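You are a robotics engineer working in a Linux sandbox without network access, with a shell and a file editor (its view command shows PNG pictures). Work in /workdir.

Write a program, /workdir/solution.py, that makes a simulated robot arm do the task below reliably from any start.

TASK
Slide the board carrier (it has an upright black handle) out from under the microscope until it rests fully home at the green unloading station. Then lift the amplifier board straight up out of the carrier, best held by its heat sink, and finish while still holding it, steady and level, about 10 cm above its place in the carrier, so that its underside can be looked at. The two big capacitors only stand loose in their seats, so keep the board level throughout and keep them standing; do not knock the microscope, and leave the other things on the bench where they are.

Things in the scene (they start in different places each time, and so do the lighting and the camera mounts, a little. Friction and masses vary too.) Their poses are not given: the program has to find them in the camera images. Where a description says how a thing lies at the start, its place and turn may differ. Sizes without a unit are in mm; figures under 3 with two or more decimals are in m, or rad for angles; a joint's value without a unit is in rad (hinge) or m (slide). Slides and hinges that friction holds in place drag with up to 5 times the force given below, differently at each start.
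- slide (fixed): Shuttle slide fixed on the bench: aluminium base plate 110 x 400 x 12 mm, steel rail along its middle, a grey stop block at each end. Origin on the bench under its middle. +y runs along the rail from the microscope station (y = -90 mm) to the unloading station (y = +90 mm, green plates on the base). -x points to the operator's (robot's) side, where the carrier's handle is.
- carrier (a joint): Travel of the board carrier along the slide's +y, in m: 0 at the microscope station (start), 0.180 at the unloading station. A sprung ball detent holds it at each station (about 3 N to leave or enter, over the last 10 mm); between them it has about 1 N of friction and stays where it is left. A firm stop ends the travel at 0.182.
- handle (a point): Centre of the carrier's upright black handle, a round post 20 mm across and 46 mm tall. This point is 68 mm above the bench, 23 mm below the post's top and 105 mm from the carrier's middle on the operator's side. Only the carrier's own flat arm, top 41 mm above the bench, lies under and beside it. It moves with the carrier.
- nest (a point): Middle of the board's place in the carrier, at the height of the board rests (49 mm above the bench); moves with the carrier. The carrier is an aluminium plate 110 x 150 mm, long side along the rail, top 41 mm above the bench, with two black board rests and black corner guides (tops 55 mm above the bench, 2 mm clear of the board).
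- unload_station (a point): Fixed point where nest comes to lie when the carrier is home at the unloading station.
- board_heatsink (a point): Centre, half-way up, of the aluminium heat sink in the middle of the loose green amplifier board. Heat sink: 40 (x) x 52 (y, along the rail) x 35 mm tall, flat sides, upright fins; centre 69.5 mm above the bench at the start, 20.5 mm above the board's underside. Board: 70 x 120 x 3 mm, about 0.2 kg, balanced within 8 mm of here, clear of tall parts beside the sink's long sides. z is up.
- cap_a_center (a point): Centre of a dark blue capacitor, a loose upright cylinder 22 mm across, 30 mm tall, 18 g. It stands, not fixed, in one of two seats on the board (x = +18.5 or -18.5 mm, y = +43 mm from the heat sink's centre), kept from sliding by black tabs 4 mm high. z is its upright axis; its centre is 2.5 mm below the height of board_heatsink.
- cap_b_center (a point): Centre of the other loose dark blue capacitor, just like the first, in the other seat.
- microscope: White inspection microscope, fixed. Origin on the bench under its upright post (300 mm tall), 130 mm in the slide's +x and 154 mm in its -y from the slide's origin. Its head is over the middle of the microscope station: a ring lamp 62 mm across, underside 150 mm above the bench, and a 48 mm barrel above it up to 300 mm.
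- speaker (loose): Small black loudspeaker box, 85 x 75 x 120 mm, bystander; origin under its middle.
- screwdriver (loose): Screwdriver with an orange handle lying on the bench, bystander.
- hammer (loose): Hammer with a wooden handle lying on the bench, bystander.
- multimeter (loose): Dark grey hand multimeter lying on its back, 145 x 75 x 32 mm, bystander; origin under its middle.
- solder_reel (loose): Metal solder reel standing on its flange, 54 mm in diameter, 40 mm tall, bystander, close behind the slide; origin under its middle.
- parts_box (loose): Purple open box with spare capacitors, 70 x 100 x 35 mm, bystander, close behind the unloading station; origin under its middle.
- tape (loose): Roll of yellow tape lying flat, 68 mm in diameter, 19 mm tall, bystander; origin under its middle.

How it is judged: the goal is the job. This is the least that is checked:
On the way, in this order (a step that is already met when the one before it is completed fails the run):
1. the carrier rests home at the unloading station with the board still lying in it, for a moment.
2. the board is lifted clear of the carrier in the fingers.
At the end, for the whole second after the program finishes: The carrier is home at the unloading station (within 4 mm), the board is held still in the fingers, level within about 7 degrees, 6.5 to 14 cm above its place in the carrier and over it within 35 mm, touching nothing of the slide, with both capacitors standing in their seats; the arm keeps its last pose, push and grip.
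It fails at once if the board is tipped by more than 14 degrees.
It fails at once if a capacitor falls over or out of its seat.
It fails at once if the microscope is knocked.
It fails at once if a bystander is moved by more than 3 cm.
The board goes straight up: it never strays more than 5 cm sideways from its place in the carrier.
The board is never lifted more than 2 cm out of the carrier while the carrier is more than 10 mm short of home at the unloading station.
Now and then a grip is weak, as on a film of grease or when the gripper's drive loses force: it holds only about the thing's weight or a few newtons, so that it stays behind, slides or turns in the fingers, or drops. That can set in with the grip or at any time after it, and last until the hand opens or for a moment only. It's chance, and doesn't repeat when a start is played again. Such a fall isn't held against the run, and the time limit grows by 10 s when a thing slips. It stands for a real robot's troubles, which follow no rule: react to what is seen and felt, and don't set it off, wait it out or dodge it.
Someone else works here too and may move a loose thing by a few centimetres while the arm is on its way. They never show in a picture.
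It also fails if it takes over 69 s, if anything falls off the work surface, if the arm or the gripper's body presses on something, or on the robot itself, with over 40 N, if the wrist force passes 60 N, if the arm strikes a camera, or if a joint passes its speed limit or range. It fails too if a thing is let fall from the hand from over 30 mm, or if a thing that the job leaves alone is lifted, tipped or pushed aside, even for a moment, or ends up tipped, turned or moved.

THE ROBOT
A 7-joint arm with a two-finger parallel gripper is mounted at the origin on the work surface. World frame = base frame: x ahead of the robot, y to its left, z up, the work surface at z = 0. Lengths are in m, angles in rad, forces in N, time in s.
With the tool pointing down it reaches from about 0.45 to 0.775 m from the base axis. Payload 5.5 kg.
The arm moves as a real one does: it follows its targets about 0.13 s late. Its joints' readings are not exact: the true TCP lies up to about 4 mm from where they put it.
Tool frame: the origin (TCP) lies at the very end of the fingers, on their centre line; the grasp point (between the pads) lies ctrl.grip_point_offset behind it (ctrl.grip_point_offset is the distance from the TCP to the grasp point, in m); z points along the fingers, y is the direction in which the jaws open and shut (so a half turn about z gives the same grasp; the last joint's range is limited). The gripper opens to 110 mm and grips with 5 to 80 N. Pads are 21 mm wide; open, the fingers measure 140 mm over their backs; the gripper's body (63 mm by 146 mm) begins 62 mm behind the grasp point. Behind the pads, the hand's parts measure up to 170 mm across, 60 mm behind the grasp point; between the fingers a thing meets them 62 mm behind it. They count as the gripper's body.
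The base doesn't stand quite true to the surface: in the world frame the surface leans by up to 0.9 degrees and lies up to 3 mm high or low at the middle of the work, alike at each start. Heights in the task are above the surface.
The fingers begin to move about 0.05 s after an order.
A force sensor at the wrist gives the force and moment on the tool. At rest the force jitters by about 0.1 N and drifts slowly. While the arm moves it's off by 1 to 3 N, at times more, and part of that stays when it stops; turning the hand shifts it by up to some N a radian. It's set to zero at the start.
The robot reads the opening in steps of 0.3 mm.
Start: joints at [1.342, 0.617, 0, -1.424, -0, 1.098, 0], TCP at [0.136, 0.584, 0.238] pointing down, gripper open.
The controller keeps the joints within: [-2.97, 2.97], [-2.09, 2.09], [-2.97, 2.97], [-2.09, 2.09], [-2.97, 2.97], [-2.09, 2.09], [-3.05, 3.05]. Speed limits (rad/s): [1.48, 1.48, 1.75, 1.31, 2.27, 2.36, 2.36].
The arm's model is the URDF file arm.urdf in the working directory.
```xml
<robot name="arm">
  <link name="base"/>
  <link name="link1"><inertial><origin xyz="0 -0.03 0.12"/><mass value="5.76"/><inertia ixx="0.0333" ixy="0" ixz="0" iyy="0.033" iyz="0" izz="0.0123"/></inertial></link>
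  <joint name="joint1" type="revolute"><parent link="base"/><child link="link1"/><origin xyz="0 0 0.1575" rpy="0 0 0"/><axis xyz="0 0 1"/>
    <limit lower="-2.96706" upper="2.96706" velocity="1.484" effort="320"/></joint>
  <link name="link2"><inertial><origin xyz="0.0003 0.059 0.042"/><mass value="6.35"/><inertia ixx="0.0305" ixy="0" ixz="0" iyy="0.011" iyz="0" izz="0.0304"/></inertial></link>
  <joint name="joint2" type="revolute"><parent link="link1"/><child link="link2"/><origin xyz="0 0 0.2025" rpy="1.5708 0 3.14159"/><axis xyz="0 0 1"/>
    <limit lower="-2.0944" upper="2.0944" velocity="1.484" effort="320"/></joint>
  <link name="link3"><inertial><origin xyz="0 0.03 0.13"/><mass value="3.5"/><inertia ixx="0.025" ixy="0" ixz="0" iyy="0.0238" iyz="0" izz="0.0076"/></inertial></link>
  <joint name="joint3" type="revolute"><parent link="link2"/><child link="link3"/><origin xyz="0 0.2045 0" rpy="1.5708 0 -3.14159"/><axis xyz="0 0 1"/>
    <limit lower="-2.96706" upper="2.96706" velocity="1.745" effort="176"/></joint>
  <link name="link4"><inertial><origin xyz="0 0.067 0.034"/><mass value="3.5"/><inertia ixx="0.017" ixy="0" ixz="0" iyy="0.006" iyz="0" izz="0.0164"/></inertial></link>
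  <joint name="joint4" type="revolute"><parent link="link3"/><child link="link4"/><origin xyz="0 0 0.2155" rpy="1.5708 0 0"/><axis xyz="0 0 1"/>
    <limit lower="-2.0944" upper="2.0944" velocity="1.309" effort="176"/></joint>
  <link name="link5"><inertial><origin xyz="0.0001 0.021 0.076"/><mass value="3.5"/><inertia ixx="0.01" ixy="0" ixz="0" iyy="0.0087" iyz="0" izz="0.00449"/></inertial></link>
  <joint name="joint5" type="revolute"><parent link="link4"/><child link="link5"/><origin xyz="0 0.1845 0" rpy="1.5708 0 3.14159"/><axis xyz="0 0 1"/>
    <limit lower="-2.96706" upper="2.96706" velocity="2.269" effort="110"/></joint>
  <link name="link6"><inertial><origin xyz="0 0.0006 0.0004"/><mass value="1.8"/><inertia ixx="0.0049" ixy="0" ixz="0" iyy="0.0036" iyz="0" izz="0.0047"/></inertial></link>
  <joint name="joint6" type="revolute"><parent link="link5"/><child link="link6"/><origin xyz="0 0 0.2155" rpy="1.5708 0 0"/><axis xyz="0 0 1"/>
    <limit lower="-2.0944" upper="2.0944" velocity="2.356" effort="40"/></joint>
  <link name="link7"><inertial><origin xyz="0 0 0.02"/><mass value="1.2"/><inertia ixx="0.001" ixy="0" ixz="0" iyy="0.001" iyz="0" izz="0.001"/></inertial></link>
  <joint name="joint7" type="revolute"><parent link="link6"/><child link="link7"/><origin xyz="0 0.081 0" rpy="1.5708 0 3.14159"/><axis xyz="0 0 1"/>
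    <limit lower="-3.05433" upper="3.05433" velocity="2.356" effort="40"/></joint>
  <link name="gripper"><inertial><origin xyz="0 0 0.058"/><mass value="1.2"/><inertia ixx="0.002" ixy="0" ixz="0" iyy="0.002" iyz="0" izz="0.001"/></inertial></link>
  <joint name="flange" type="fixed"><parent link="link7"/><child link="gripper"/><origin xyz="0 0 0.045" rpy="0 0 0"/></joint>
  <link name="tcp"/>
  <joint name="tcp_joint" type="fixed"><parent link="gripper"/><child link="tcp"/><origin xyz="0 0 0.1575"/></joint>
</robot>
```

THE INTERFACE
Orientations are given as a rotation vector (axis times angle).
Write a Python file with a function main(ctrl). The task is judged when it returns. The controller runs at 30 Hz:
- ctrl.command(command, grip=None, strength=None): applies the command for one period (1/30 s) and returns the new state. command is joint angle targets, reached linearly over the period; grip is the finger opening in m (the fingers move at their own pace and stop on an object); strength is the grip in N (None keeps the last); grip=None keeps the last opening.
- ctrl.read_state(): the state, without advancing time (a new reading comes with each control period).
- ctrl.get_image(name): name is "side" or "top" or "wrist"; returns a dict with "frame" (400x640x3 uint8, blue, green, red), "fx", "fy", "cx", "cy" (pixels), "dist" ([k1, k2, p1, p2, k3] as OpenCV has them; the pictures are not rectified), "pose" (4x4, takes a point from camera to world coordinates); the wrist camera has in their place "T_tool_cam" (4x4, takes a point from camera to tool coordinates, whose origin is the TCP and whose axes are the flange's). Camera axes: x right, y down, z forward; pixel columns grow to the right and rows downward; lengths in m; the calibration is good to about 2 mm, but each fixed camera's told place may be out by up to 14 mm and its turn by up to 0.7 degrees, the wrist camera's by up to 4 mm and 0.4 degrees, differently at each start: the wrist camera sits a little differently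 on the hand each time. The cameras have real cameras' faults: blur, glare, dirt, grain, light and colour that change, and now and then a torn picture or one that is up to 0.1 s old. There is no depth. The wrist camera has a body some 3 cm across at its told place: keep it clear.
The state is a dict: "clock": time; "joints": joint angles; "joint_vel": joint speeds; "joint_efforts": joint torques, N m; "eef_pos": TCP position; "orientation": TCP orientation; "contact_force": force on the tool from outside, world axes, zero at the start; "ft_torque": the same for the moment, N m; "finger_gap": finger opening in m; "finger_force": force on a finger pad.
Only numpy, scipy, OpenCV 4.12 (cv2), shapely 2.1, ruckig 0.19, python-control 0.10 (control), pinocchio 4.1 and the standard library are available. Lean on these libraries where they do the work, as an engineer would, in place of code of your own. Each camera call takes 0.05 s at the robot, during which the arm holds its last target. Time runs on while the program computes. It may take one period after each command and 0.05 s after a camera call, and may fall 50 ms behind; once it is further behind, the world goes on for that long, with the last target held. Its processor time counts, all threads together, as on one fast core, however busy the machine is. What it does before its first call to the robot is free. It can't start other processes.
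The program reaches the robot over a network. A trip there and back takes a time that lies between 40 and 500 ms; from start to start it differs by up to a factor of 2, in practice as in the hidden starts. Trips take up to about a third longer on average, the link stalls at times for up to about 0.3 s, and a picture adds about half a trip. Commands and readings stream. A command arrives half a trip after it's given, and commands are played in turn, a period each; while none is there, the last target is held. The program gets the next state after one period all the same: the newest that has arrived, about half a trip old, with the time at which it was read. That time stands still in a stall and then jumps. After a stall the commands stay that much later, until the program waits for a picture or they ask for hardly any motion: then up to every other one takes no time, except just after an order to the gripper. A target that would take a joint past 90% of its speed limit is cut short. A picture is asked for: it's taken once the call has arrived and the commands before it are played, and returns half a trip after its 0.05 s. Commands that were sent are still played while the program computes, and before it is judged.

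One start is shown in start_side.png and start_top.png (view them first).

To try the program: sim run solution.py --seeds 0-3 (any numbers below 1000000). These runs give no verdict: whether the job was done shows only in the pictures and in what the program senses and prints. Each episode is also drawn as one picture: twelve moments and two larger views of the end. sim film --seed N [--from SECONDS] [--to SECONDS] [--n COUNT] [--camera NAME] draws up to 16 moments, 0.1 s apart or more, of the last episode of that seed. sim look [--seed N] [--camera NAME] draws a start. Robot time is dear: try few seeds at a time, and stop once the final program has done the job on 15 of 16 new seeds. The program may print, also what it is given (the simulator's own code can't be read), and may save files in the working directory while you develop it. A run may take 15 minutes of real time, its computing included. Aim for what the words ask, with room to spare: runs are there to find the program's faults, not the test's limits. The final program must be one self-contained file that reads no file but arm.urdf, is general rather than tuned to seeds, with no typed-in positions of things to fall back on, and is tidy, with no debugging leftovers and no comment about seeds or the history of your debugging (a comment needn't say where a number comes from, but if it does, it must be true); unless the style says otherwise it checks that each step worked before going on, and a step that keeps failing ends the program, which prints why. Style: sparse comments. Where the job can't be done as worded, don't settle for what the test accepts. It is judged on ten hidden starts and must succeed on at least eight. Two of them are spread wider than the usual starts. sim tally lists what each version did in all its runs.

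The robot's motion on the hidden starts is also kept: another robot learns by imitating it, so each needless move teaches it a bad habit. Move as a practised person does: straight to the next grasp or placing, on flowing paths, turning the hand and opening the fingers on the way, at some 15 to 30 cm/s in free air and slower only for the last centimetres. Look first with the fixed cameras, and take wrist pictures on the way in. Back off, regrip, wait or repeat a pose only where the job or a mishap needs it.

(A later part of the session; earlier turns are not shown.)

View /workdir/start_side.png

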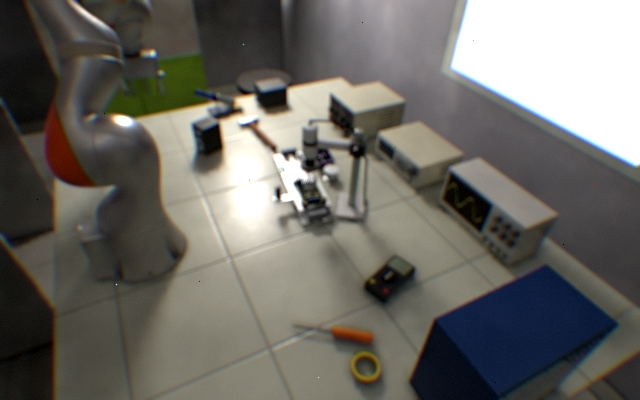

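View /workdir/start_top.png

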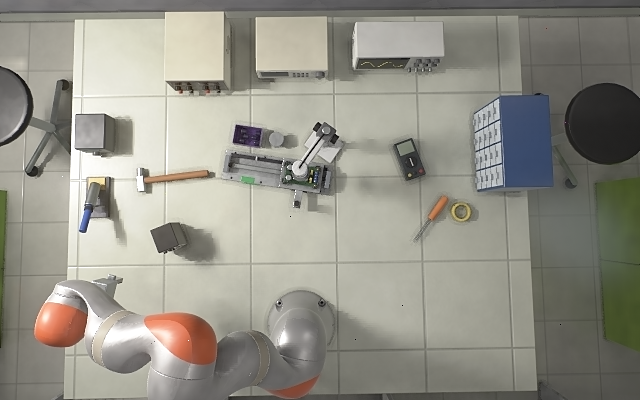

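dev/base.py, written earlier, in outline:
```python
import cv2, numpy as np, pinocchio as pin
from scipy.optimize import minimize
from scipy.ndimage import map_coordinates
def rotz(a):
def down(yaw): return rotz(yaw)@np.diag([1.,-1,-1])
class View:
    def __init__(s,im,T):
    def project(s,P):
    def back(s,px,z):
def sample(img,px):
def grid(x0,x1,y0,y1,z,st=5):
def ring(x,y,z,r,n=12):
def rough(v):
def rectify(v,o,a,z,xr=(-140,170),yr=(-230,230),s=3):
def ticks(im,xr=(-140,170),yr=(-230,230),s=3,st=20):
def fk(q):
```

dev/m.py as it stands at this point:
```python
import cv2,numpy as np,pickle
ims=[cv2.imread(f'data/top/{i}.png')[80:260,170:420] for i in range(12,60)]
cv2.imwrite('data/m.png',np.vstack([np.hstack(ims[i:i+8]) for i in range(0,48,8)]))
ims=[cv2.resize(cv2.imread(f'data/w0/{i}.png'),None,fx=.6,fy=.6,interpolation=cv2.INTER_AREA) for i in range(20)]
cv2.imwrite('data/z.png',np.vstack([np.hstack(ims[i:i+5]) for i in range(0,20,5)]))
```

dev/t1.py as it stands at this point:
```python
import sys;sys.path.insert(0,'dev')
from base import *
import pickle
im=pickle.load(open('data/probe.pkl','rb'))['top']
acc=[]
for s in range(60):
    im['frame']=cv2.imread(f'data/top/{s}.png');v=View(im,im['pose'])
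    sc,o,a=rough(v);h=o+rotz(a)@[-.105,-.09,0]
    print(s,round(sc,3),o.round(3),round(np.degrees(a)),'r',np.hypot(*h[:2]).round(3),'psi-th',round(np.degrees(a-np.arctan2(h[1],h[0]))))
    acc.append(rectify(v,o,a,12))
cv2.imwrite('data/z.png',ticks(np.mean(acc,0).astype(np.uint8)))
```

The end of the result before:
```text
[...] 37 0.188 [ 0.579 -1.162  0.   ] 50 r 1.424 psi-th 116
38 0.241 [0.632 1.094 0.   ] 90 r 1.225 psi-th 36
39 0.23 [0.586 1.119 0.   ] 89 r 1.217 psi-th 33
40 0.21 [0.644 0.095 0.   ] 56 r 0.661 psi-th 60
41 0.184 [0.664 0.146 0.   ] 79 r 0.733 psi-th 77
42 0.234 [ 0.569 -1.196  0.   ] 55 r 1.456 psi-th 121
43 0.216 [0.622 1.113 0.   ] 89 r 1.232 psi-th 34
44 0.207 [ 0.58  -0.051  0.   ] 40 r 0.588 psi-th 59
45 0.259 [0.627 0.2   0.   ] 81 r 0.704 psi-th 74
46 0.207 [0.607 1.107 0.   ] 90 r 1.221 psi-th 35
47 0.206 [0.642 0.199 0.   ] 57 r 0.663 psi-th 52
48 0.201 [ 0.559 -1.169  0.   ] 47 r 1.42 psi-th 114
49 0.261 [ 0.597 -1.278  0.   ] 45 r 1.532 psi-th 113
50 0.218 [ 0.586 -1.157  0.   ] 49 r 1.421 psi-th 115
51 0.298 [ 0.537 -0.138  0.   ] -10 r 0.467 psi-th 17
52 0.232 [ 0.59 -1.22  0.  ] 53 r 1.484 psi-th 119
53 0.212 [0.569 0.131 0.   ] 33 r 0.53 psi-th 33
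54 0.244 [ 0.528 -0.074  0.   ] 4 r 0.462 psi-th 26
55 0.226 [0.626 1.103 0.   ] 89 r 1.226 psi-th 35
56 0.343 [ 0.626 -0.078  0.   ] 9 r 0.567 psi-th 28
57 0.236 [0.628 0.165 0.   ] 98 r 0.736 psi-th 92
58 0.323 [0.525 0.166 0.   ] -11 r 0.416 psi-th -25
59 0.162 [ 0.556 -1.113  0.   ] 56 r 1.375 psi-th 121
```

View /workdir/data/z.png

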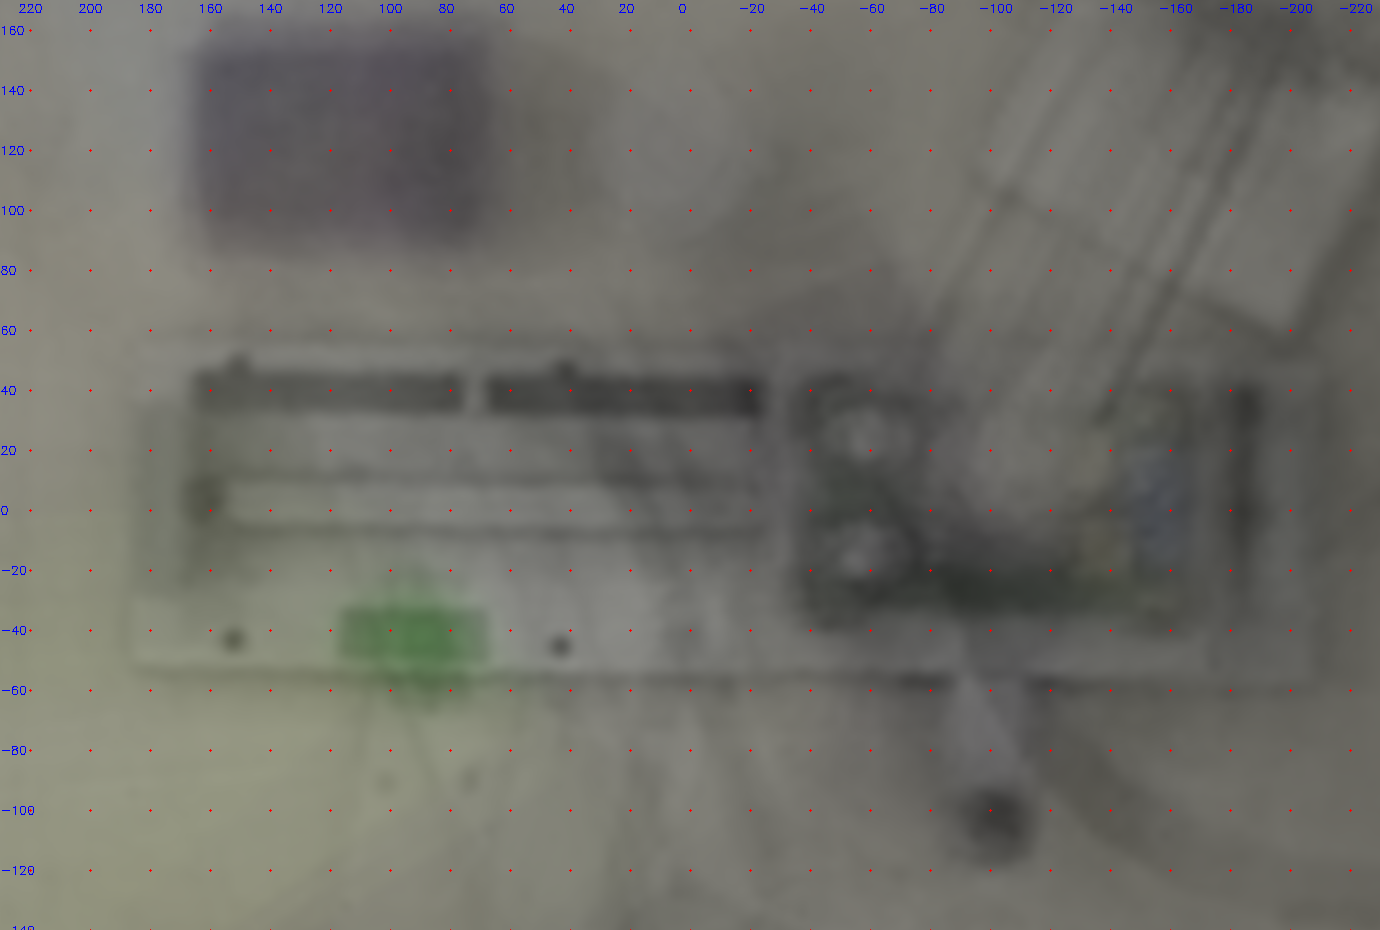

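```bash
cd /workdir; cat >> dev/base.py <<'E'

PAIRS=[(ring(-105,-90,91,4,6),ring(-105,-90,91,19)),
 (grid(-32,-27,-135,-45,52),grid(-50,-44,-150,-30,41,6)),
 (grid(36,42,0,160,20,6),np.r_[grid(16,22,0,160,12,6),grid(58,64,0,160,0,6)]),
 (grid(-32,32,-32,-32,52),grid(-32,32,-5,-5,12)),
]
GP=(grid(-47,-37,84,120,12),np.r_[grid(-25,-20,75,130,12),grid(-65,-60,75,130,0),grid(-48,-36,66,70,12,4),grid(-48,-36,134,138,12,4)])
def rough(v):
    L=np.log(cv2.GaussianBlur(v.bgr.astype(np.float32),(0,0),.8)+10)
    g=L[...,1]-(L[...,0]+L[...,2])/2
    gray=L.mean(2)
    blob=cv2.GaussianBlur(g,(0,0),2)-cv2.GaussianBlur(g,(0,0),6)
    pk=np.argwhere((blob==cv2.dilate(blob,np.ones((11,11))))&(blob>0.005))
    w=v.back(pk[:,::-1],.012);r=np.hypot(w[:,0],w[:,1]);ok=(r>.3)&(r<.95)
    w=w[ok][np.argsort(-blob[pk[ok,0],pk[ok,1]])][:10]
    G=np.array([-.042,.102,.012])
    def score(x):
        x=np.atleast_2d(x);c,s=np.cos(x[:,2:]),np.sin(x[:,2:])
        def f(img,P):
            W=np.stack([x[:,:1]+c*P[:,0]-s*P[:,1],x[:,1:2]+s*P[:,0]+c*P[:,1],P[:,2]+0*c],-1)
            return sample(img,v.project(W)).mean(1)
        cs=np.array([f(gray,b)-f(gray,a) for a,b in PAIRS]+[f(g,GP[0])-f(g,GP[1])])
        return np.exp(np.log(np.maximum(cs,.002)).mean(0))
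    X=np.array([[*(p-rotz(a)@G)[:2],a] for p in w for a in np.radians(np.arange(-180,180,1.5))])
    sc=score(X);x=X[sc.argmax()]
    r=minimize(lambda x:-score(x)[0],x,method='Nelder-Mead',options=dict(initial_simplex=x+np.r_[np.zeros((1,3)),np.diag([.004,.004,.02])],xatol=3e-4,fatol=1e-3))
    far=(np.hypot(*(X[:,:2]-x[:2]).T)>.04)|(np.abs(X[:,2]-x[2])>.2)
    rough.second=sc[far].max()/sc.max()
    return -r.fun,np.r_[r.x[:2],0],r.x[2]
E
sed -i "s/print(s,round(sc,3)/print(s,round(rough.second,2),round(sc,3)/" dev/t1.py; python3 dev/t1.py
```

View /workdir/data/z.png

```text
0 0.58 0.209 [0.653 0.072 0.   ] 53 r 0.665 psi-th 59
1 0.37 0.395 [0.596 0.031 0.   ] 17 r 0.529 psi-th 26
2 0.4 0.515 [ 0.524 -0.135  0.   ] -15 r 0.443 psi-th 10
3 0.45 0.475 [0.552 0.006 0.   ] 1 r 0.457 psi-th 12
4 0.53 0.462 [0.644 0.058 0.   ] -15 r 0.519 psi-th -15
5 0.29 0.421 [0.606 0.167 0.   ] -7 r 0.499 psi-th -17
6 0.36 0.596 [0.546 0.035 0.   ] -5 r 0.435 psi-th 1
7 0.58 0.518 [ 0.607 -0.011  0.   ] -11 r 0.493 psi-th -2
8 0.42 0.539 [0.592 0.046 0.   ] 8 r 0.504 psi-th 15
9 0.24 0.515 [0.564 0.007 0.   ] 11 r 0.488 psi-th 23
10 0.47 0.545 [ 0.569 -0.119  0.   ] -15 r 0.479 psi-th 8
11 0.38 0.364 [ 0.535 -0.118  0.   ] -16 r 0.445 psi-th 7
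12 0.32 0.496 [0.582 0.134 0.   ] -11 r 0.466 psi-th -19
13 0.43 0.459 [0.609 0.005 0.   ] -8 r 0.497 psi-th 0
14 0.22 0.446 [ 0.584 -0.13   0.   ] 10 r 0.551 psi-th 36
15 0.42 0.515 [0.617 0.127 0.   ] -17 r 0.496 psi-th -25
16 0.31 0.48 [0.557 0.006 0.   ] -4 r 0.452 psi-th 6
17 0.5 0.546 [ 0.561 -0.13   0.   ] -6 r 0.493 psi-th 19
18 0.47 0.493 [ 0.587 -0.041  0.   ] -16 r 0.471 psi-th -4
19 0.49 0.5 [0.6  0.09 0.  ] -15 r 0.476 psi-th -19
20 0.38 0.516 [ 0.559 -0.111  0.   ] 0 r 0.497 psi-th 24
21 0.5 0.458 [0.575 0.133 0.   ] -13 r 0.458 psi-th -22
22 0.31 0.558 [0.601 0.004 0.   ] 5 r 0.514 psi-th 16
23 0.55 0.529 [ 0.629 -0.024  0.   ] -15 r 0.511 psi-th -6
24 0.36 0.58 [ 0.548 -0.086  0.   ] -2 r 0.472 psi-th 20
25 0.31 0.496 [ 0.555 -0.178  0.   ] -4 r 0.515 psi-th 26
26 0.36 0.469 [0.632 0.03  0.   ] 6 r 0.54 psi-th 13
27 0.43 0.485 [ 0.554 -0.165  0.   ] -8 r 0.498 psi-th 21
28 0.87 0.258 [0.72  0.255 0.   ] 49 r 0.729 psi-th 40
29 0.5 0.542 [ 0.578 -0.032  0.   ] -7 r 0.475 psi-th 6
30 0.32 0.493 [0.519 0.088 0.   ] 5 r 0.421 psi-th 6
31 0.4 0.487 [ 0.566 -0.053  0.   ] -2 r 0.478 psi-th 15
32 0.45 0.412 [0.607 0.119 0.   ] -5 r 0.496 psi-th -10
33 0.53 0.526 [ 0.576 -0.095  0.   ] -11 r 0.485 psi-th 9
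34 0.5 0.585 [0.543 0.139 0.   ] 4 r 0.446 psi-th -2
35 0.25 0.53 [ 0.51  -0.015  0.   ] 16 r 0.452 psi-th 32
36 0.38 0.423 [0.582 0.041 0.   ] -5 r 0.472 psi-th 0
37 0.48 0.483 [0.523 0.058 0.   ] 8 r 0.433 psi-th 14
38 0.4 0.463 [ 0.524 -0.136  0.   ] 3 r 0.483 psi-th 32
39 0.52 0.221 [ 0.515 -0.077  0.   ] -7 r 0.429 psi-th 14
40 0.56 0.484 [ 0.56  -0.002  0.   ] -15 r 0.44 psi-th -7
41 0.38 0.459 [0.628 0.027 0.   ] 11 r 0.548 psi-th 19
42 0.32 0.425 [0.597 0.035 0.   ] 5 r 0.504 psi-th 12
43 0.41 0.572 [ 0.573 -0.201  0.   ] 10 r 0.574 psi-th 42
44 0.35 0.485 [ 0.562 -0.098  0.   ] 17 r 0.533 psi-th 41
45 0.53 0.573 [0.593 0.074 0.   ] 10 r 0.507 psi-th 14
46 0.34 0.482 [ 0.648 -0.099  0.   ] 4 r 0.583 psi-th 24
47 0.56 0.438 [0.561 0.101 0.   ] -13 r 0.44 psi-th -18
48 0.49 0.471 [ 0.541 -0.032  0.   ] 5 r 0.462 psi-th 21
49 0.29 0.555 [ 0.534 -0.051  0.   ] 5 r 0.462 psi-th 24
50 0.36 0.511 [0.607 0.14  0.   ] 16 r 0.531 psi-th 13
51 0.43 0.512 [ 0.534 -0.151  0.   ] -11 r 0.468 psi-th 16
52 0.42 0.544 [0.575 0.023 0.   ] -17 r 0.45 psi-th -13
53 0.43 0.512 [0.546 0.087 0.   ] 11 r 0.461 psi-th 14
54 0.38 0.524 [ 0.527 -0.089  0.   ] 2 r 0.464 psi-th 26
55 0.34 0.511 [ 0.6   -0.011  0.   ] -10 r 0.487 psi-th -1
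56 0.33 0.535 [ 0.626 -0.089  0.   ] 8 r 0.569 psi-th 28
57 0.39 0.518 [0.578 0.002 0.   ] -5 r 0.472 psi-th 4
58 0.47 0.461 [0.52  0.159 0.   ] -11 r 0.41 psi-th -24
59 0.32 0.4 [0.601 0.146 0.   ] 7 r 0.51 psi-th 2
```

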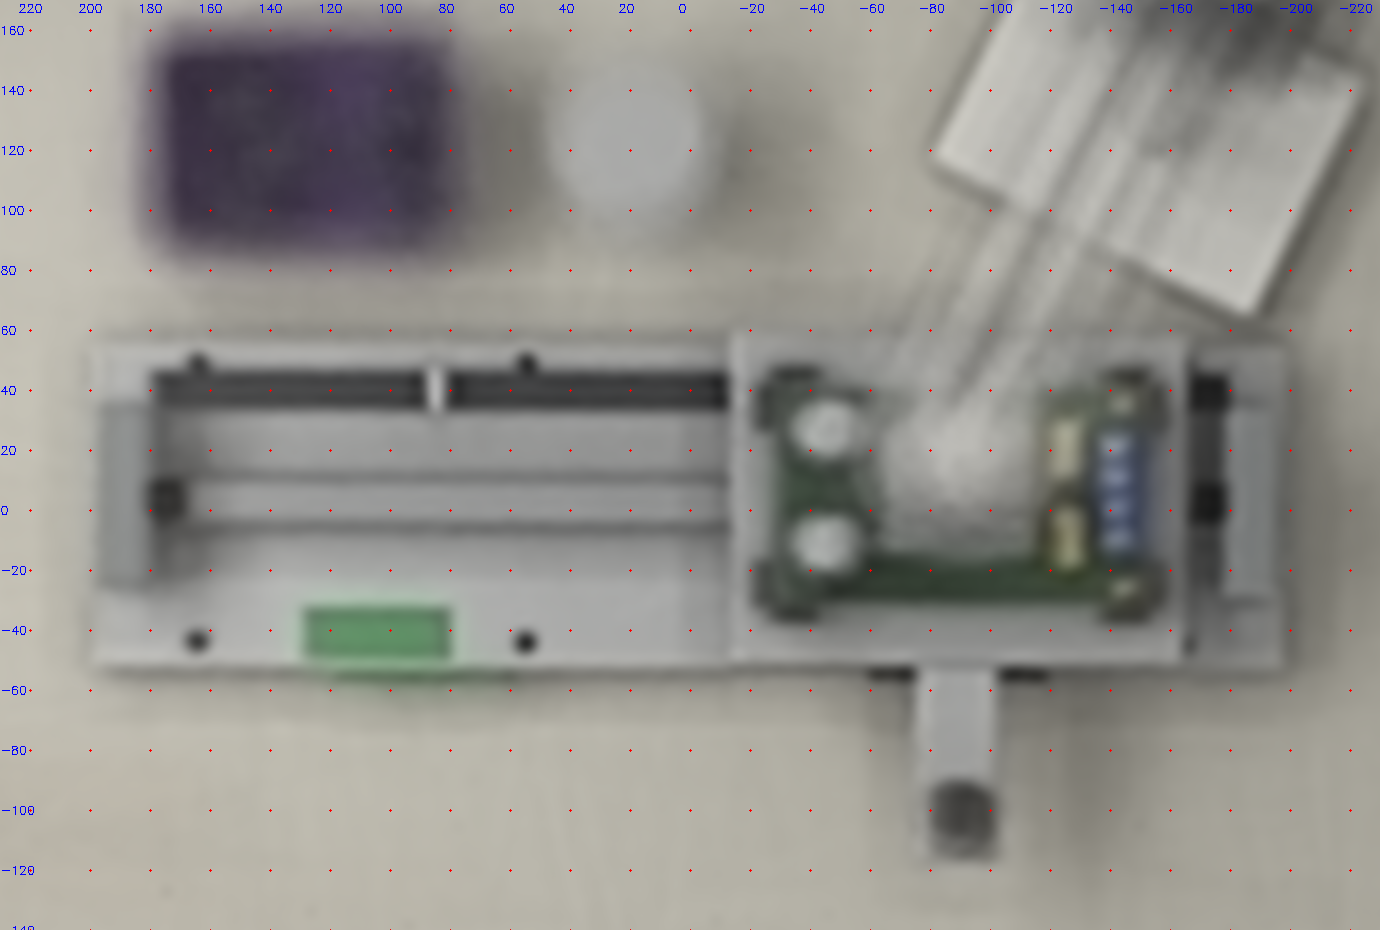

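```bash
cd /workdir; cat dev/base.py > dev/p2.py; cat >> dev/p2.py <<'E'
import pickle,time
def main(ctrl):
    np.set_printoptions(precision=4, suppress=True)
    im=ctrl.get_image('top');sc,o,a=rough(View(im,im['pose']));print(sc,o,a)
    out=[(im,ctrl.read_state(),o,a)]
    out.append((ctrl.get_image('wrist'),ctrl.read_state()))
    q=np.array(ctrl.read_state()['joints']);T=fk(q)
    cur=np.r_[T[:3,3],np.arctan2(T[1,0],T[0,0]),0]
    def go(p,yaw,sw,dur,grip):
        nonlocal q,cur
        tgt=np.r_[o+rotz(a)@np.array(p)/1000,a+np.radians(yaw),sw]
        n=int(dur*30)
        for i in range(1,n+1):
            u=i/n;u=u**3*(10-15*u+6*u*u);x=cur+(tgt-cur)*u
            q=ik(x[:3],down(x[3]),q,x[4]);ctrl.command(q,grip)
        cur=tgt
        for i in range(8):ctrl.command(q)
        im=ctrl.get_image('wrist');s=ctrl.read_state();out.append((im,s));print(q,s['joints']-q,s['contact_force'],s['clock'])
    go((-105,-20,170),-25,-.4,3.2,.06)
    go((-115,60,140),-25,-.4,.9,.06)
    go((-10,100,170),-90,0,1.5,.08)
    go((0,110,130),-90,0,.8,.08)
    pickle.dump(out,open(f'/workdir/data/p2_{o[0]:.2f}.pkl','wb'))
E
python3 - <<'E'
import sys;sys.path.insert(0,'dev')
from base import *
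q=np.array([0,.6,0,-1.9,0,.7,2.5])
for sw in (-.6,-.4,-.2,0,.2,.4):
    print(sw,ik(np.array([.47,0,.06]),down(-.4),q,sw).round(2))
E
```

```text
-0.6 [ 0.47  0.78 -0.6  -1.92  0.7   0.66  2.97]
-0.4 [ 0.32  0.72 -0.4  -1.92  0.48  0.59  3.14]
-0.2 [ 0.16  0.69 -0.2  -1.92  0.24  0.55  3.34]
0 [ 0.    0.68  0.   -1.92 -0.    0.54  3.54]
0.2 [-0.16  0.69  0.2  -1.92 -0.24  0.55  3.75]
0.4 [-0.32  0.72  0.4  -1.92 -0.48  0.59  3.94]
```

```bash
cd /workdir; sed -i 's/-25,-.4,/-25,.3,/' dev/p2.py; sim run dev/p2.py --seeds 1; sim run dev/p2.py --seeds 4; ls data; cat > dev/m.py <<'E'
import cv2,numpy as np,pickle,glob
for k,f in enumerate(sorted(glob.glob('data/p2_*'))):
    d=pickle.load(open(f,'rb'));print(d[1][0]['T_tool_cam'],d[0][0]['pose'],d[1][0]['fx'],d[1][0]['dist'])
    ims=[cv2.resize(x[0]['frame'],None,fx=1.5,fy=1.5,interpolation=cv2.INTER_CUBIC) for x in d[2:]]
    cv2.imwrite(f'data/m{k}.png',np.vstack([np.hstack(ims[:2]),np.hstack(ims[2:])]))
E
python3 dev/m.py
```

View /workdir/data/m0.png

View /workdir/data/m1.png

```text
seed 1: ran (9.91 s, 0.05 s of it while the program computed)
  peaks (forces smoothed over 0.04 s; joint_speed as a share of its limit): {'wrist_N': 1.31, 'joint_speed': 0.75}
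  printed:
    0.40430915355682373 [0.5837 0.0592 0.    ] 0.28320802425163516
    [-0.2136  0.5116  0.3    -1.8386 -0.1991  0.8206 -2.8019] [ 0. -0. -0. -0.  0. -0.  0.] [ 0.432   4.2947 -0.213 ] 4.0167
    [-0.0576  0.5251  0.3    -1.9257 -0.2258  0.7231 -2.614 ] [-0. -0.  0.  0.  0.  0. -0.] [0.5816 4.2325 0.2792] 5.3667
    [ 0.2722  0.6377  0.     -1.5889 -0.      0.9149 -1.5818] [-0.     -0.      0.     -0.     -0.0001 -0.     -0.0001] [0.9237 0.9208 0.1412] 7.3167
    [ 0.2897  0.7165  0.     -1.5725 -0.      0.8526 -1.5643] [-0. -0. -0. -0.  0.  0. -0.] [0.7158 1.1115 0.0696] 8.5667
seed 1 drawn, picture: /workdir/pics/film_2_1.png
1 run
seed 4: ran (10.26 s, 0.06 s of it while the program computed)
  peaks (forces smoothed over 0.04 s; joint_speed as a share of its limit): {'wrist_N': 1.31, 'joint_speed': 0.62}
  printed:
    0.4540973901748657 [0.6341 0.082  0.    ] -0.24822992512240355
    [-0.055   0.5964  0.3    -1.6951 -0.2165  0.8828 -2.1226] [ 0.  0. -0. -0.  0. -0.  0.] [ 1.9854 -0.5623  0.124 ] 4.2333
    [ 0.0925  0.6963  0.3    -1.6161 -0.2512  0.8674 -1.967 ] [-0. -0.  0. -0.  0. -0. -0.] [ 2.059  -0.7347  0.1309] 5.6167
    [ 0.2726  0.8569  0.     -1.185  -0.      1.0998 -1.05  ] [-0. -0.  0. -0. -0. -0. -0.] [ 0.065   0.0554 -0.0363] 7.6167
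    [ 0.278   0.9369  0.     -1.1438 -0.      1.0609 -1.0446] [-0. -0.  0. -0.  0.  0.  0.] [ 0.1228 -0.0194  0.1473] 8.9083
seed 4 drawn, picture: /workdir/pics/film_3_4.png
1 run
m.png
p2_0.58.pkl
p2_0.63.pkl
probe.pkl
top
w0
z.png
[[-7.90139772e-04  9.48967995e-01  3.15371400e-01 -8.16137554e-02]
 [-9.99999678e-01 -7.93602068e-04 -1.17437898e-04  1.70570685e-02]
 [ 1.38834589e-04 -3.15371392e-01  9.48968317e-01 -1.38205571e-01]
 [ 0.00000000e+00  0.00000000e+00  0.00000000e+00  1.00000000e+00]] [[-1.98228907e-02 -9.95505837e-01  9.26022792e-02  3.47159343e-01]
 [-9.99801663e-01  1.99155330e-02  7.63499019e-05 -3.68641623e-02]
 [-1.92023052e-03 -9.25823993e-02 -9.95703175e-01  1.80443538e+00]
 [ 0.00000000e+00  0.00000000e+00  0.00000000e+00  1.00000000e+00]] 359.0111111111111 [-0.06062  0.06     0.       0.       0.     ]
[[-7.90139772e-04  9.48967995e-01  3.15371400e-01 -8.16134016e-02]
 [-9.99999678e-01 -7.93602068e-04 -1.17437898e-04  1.70565511e-02]
 [ 1.38834589e-04 -3.15371392e-01  9.48968317e-01 -1.38205633e-01]
 [ 0.00000000e+00  0.00000000e+00  0.00000000e+00  1.00000000e+00]] [[ 0.00680768 -0.99552168  0.09428802  0.34985626]
 [-0.99997166 -0.00647424  0.00384186 -0.05112891]
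 [-0.00321421 -0.0943115  -0.99553755  1.80445007]
 [ 0.          0.          0.          1.        ]] 359.0111111111111 [-0.06062  0.06     0.       0.       0.     ]
```

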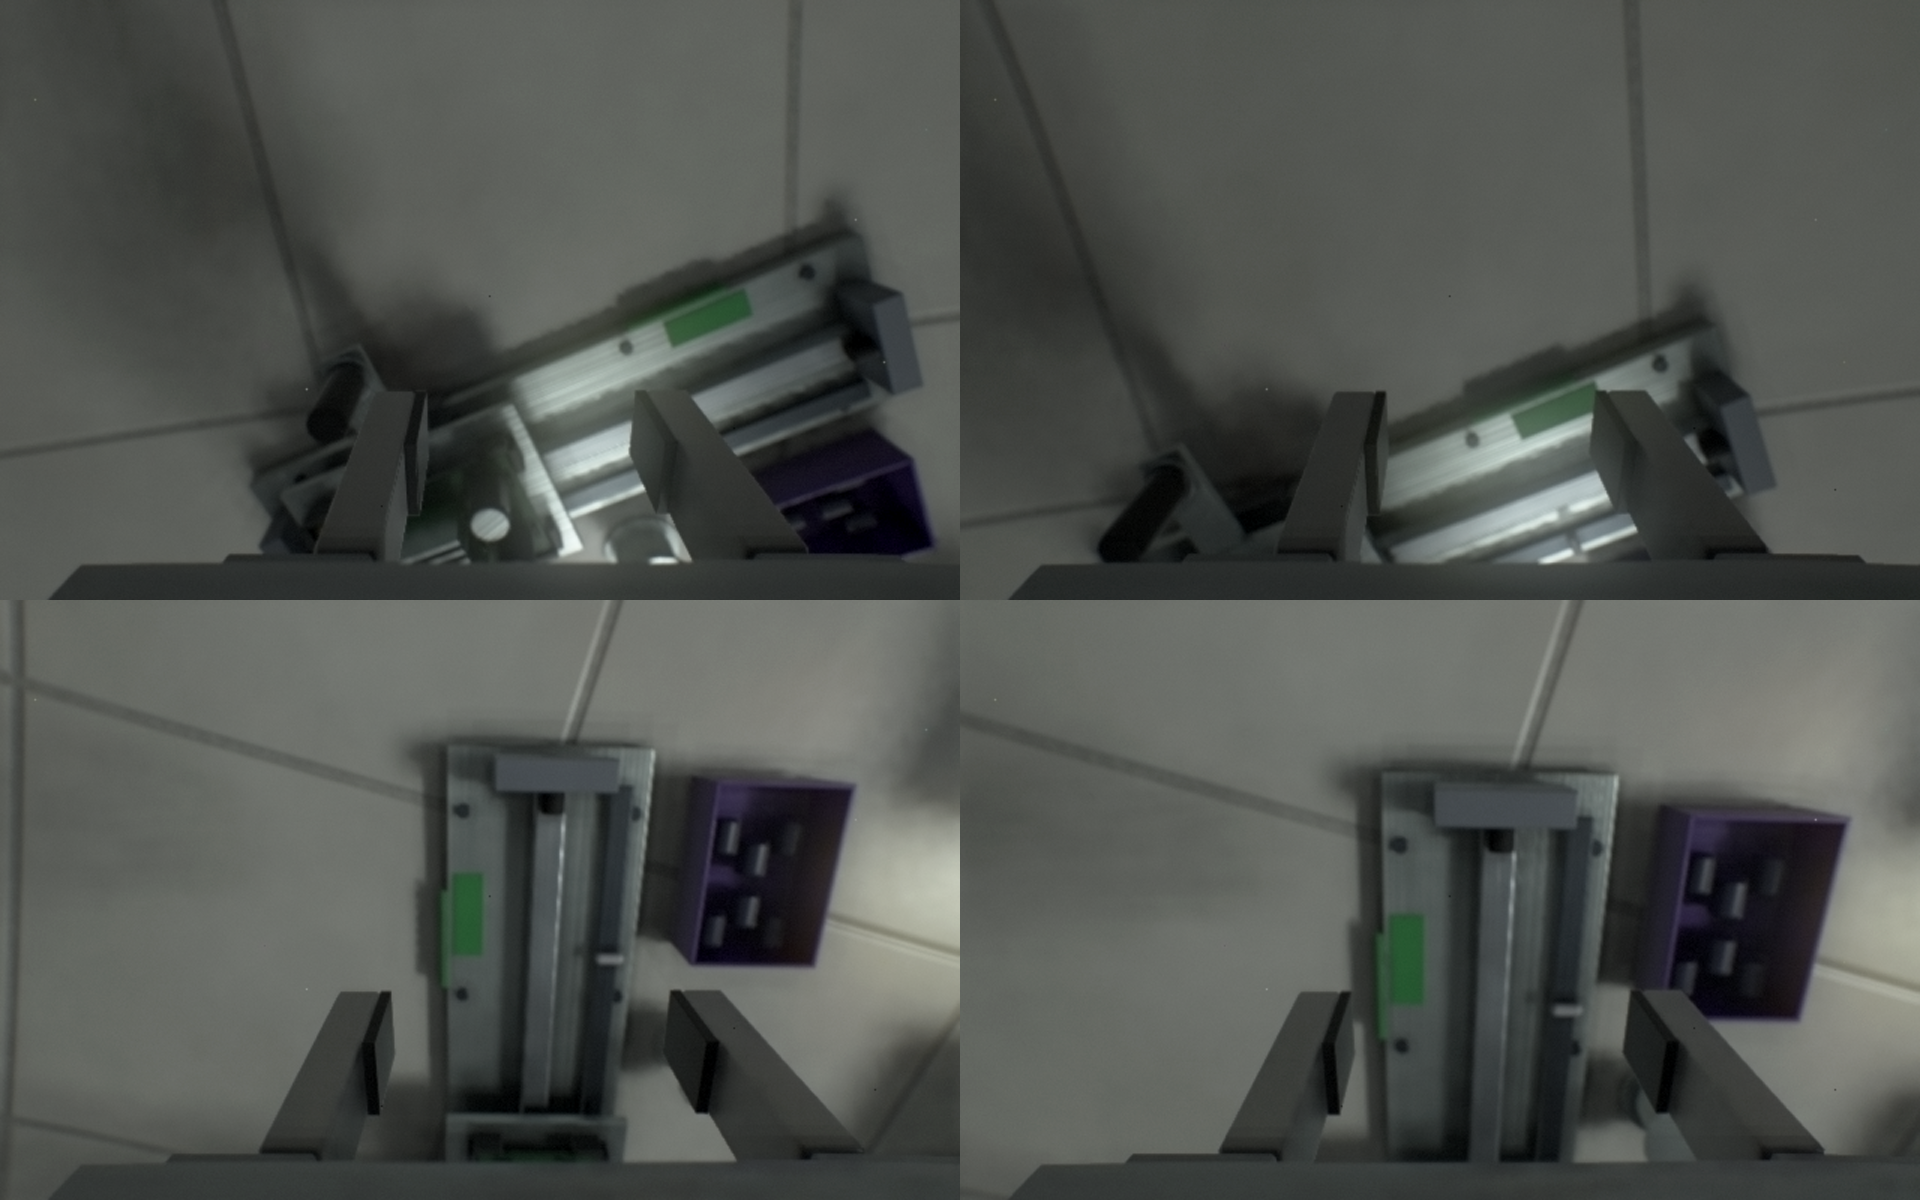

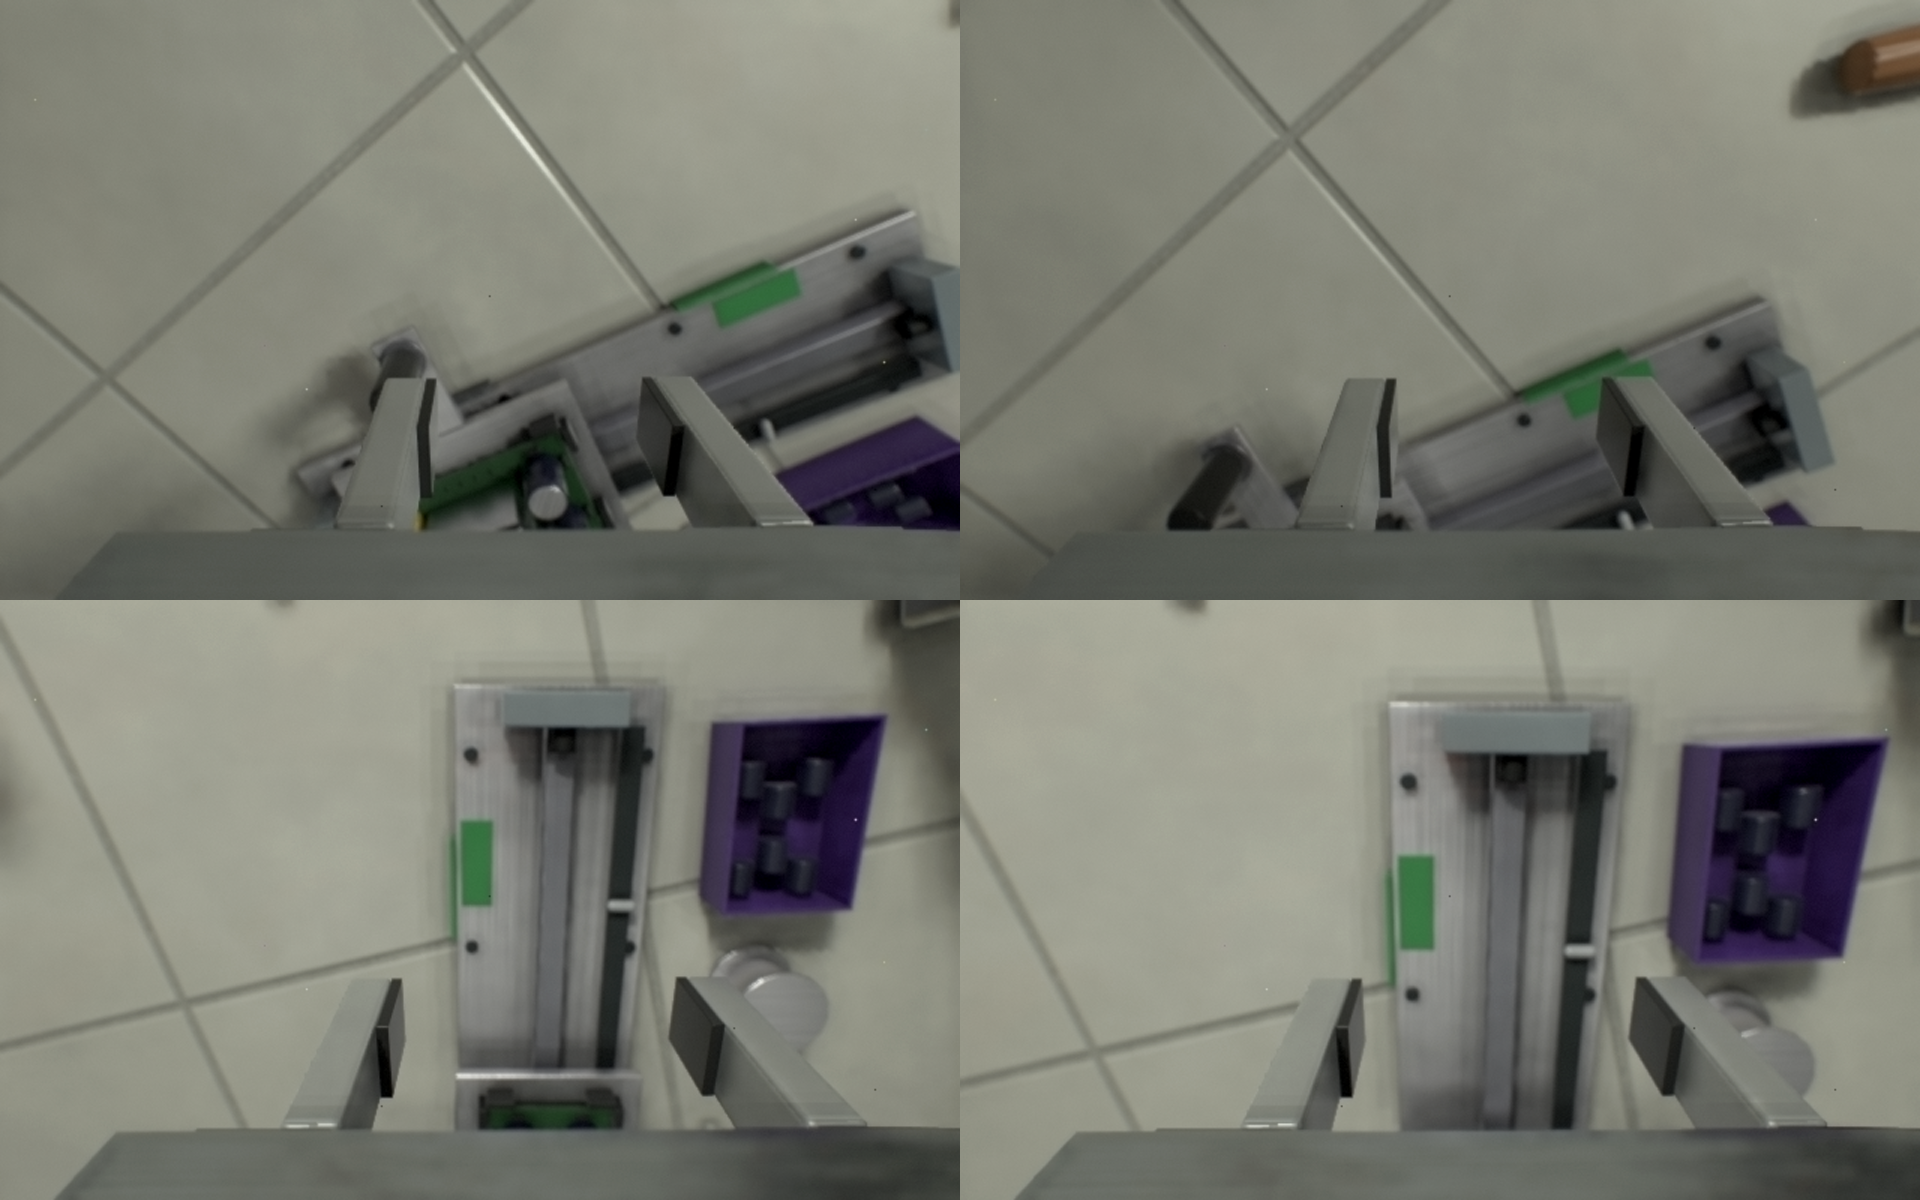

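```bash
cd /workdir; cat > dev/t2.py <<'E'
import sys;sys.path.insert(0,'dev')
from base import *
import pickle
d=pickle.load(open('data/p2_0.63.pkl','rb'))
out=[]
for im,s in (d[1],d[4]):
    v=View(im,im['T_tool_cam']);g=s['finger_gap']*500;print(g)
    big=cv2.resize(im['frame'],None,fx=4,fy=4,interpolation=cv2.INTER_CUBIC)
    big=np.clip(big*1.5,0,255).astype(np.uint8)
    def L(a,b):
        p=v.project(np.array([a,b])/1000)*4+1.5;cv2.line(big,tuple(p[0].astype(int)),tuple(p[1].astype(int)),(0,0,255),1)
    for sg in (1,-1):
        for a,b in [((-10.5,g,0),(-10.5,g+15,0)),((-10.5,g,0),(10.5,g,0)),((-10.5,g,0),(-10.5,g,-25)),((10.5,g,0),(10.5,g,-25)),((-10.5,g,-25),(10.5,g,-25)),((-10.5,g+15,0),(-10.5,g+15,-60))]:
            L(np.array(a)*[1,sg,1],np.array(b)*[1,sg,1])
    out.append(big[920:1600,500:2500])
cv2.imwrite('data/z.png',np.vstack(out))
E
python3 dev/t2.py
```

View /workdir/data/z.png

```text
55.257
40.002
```

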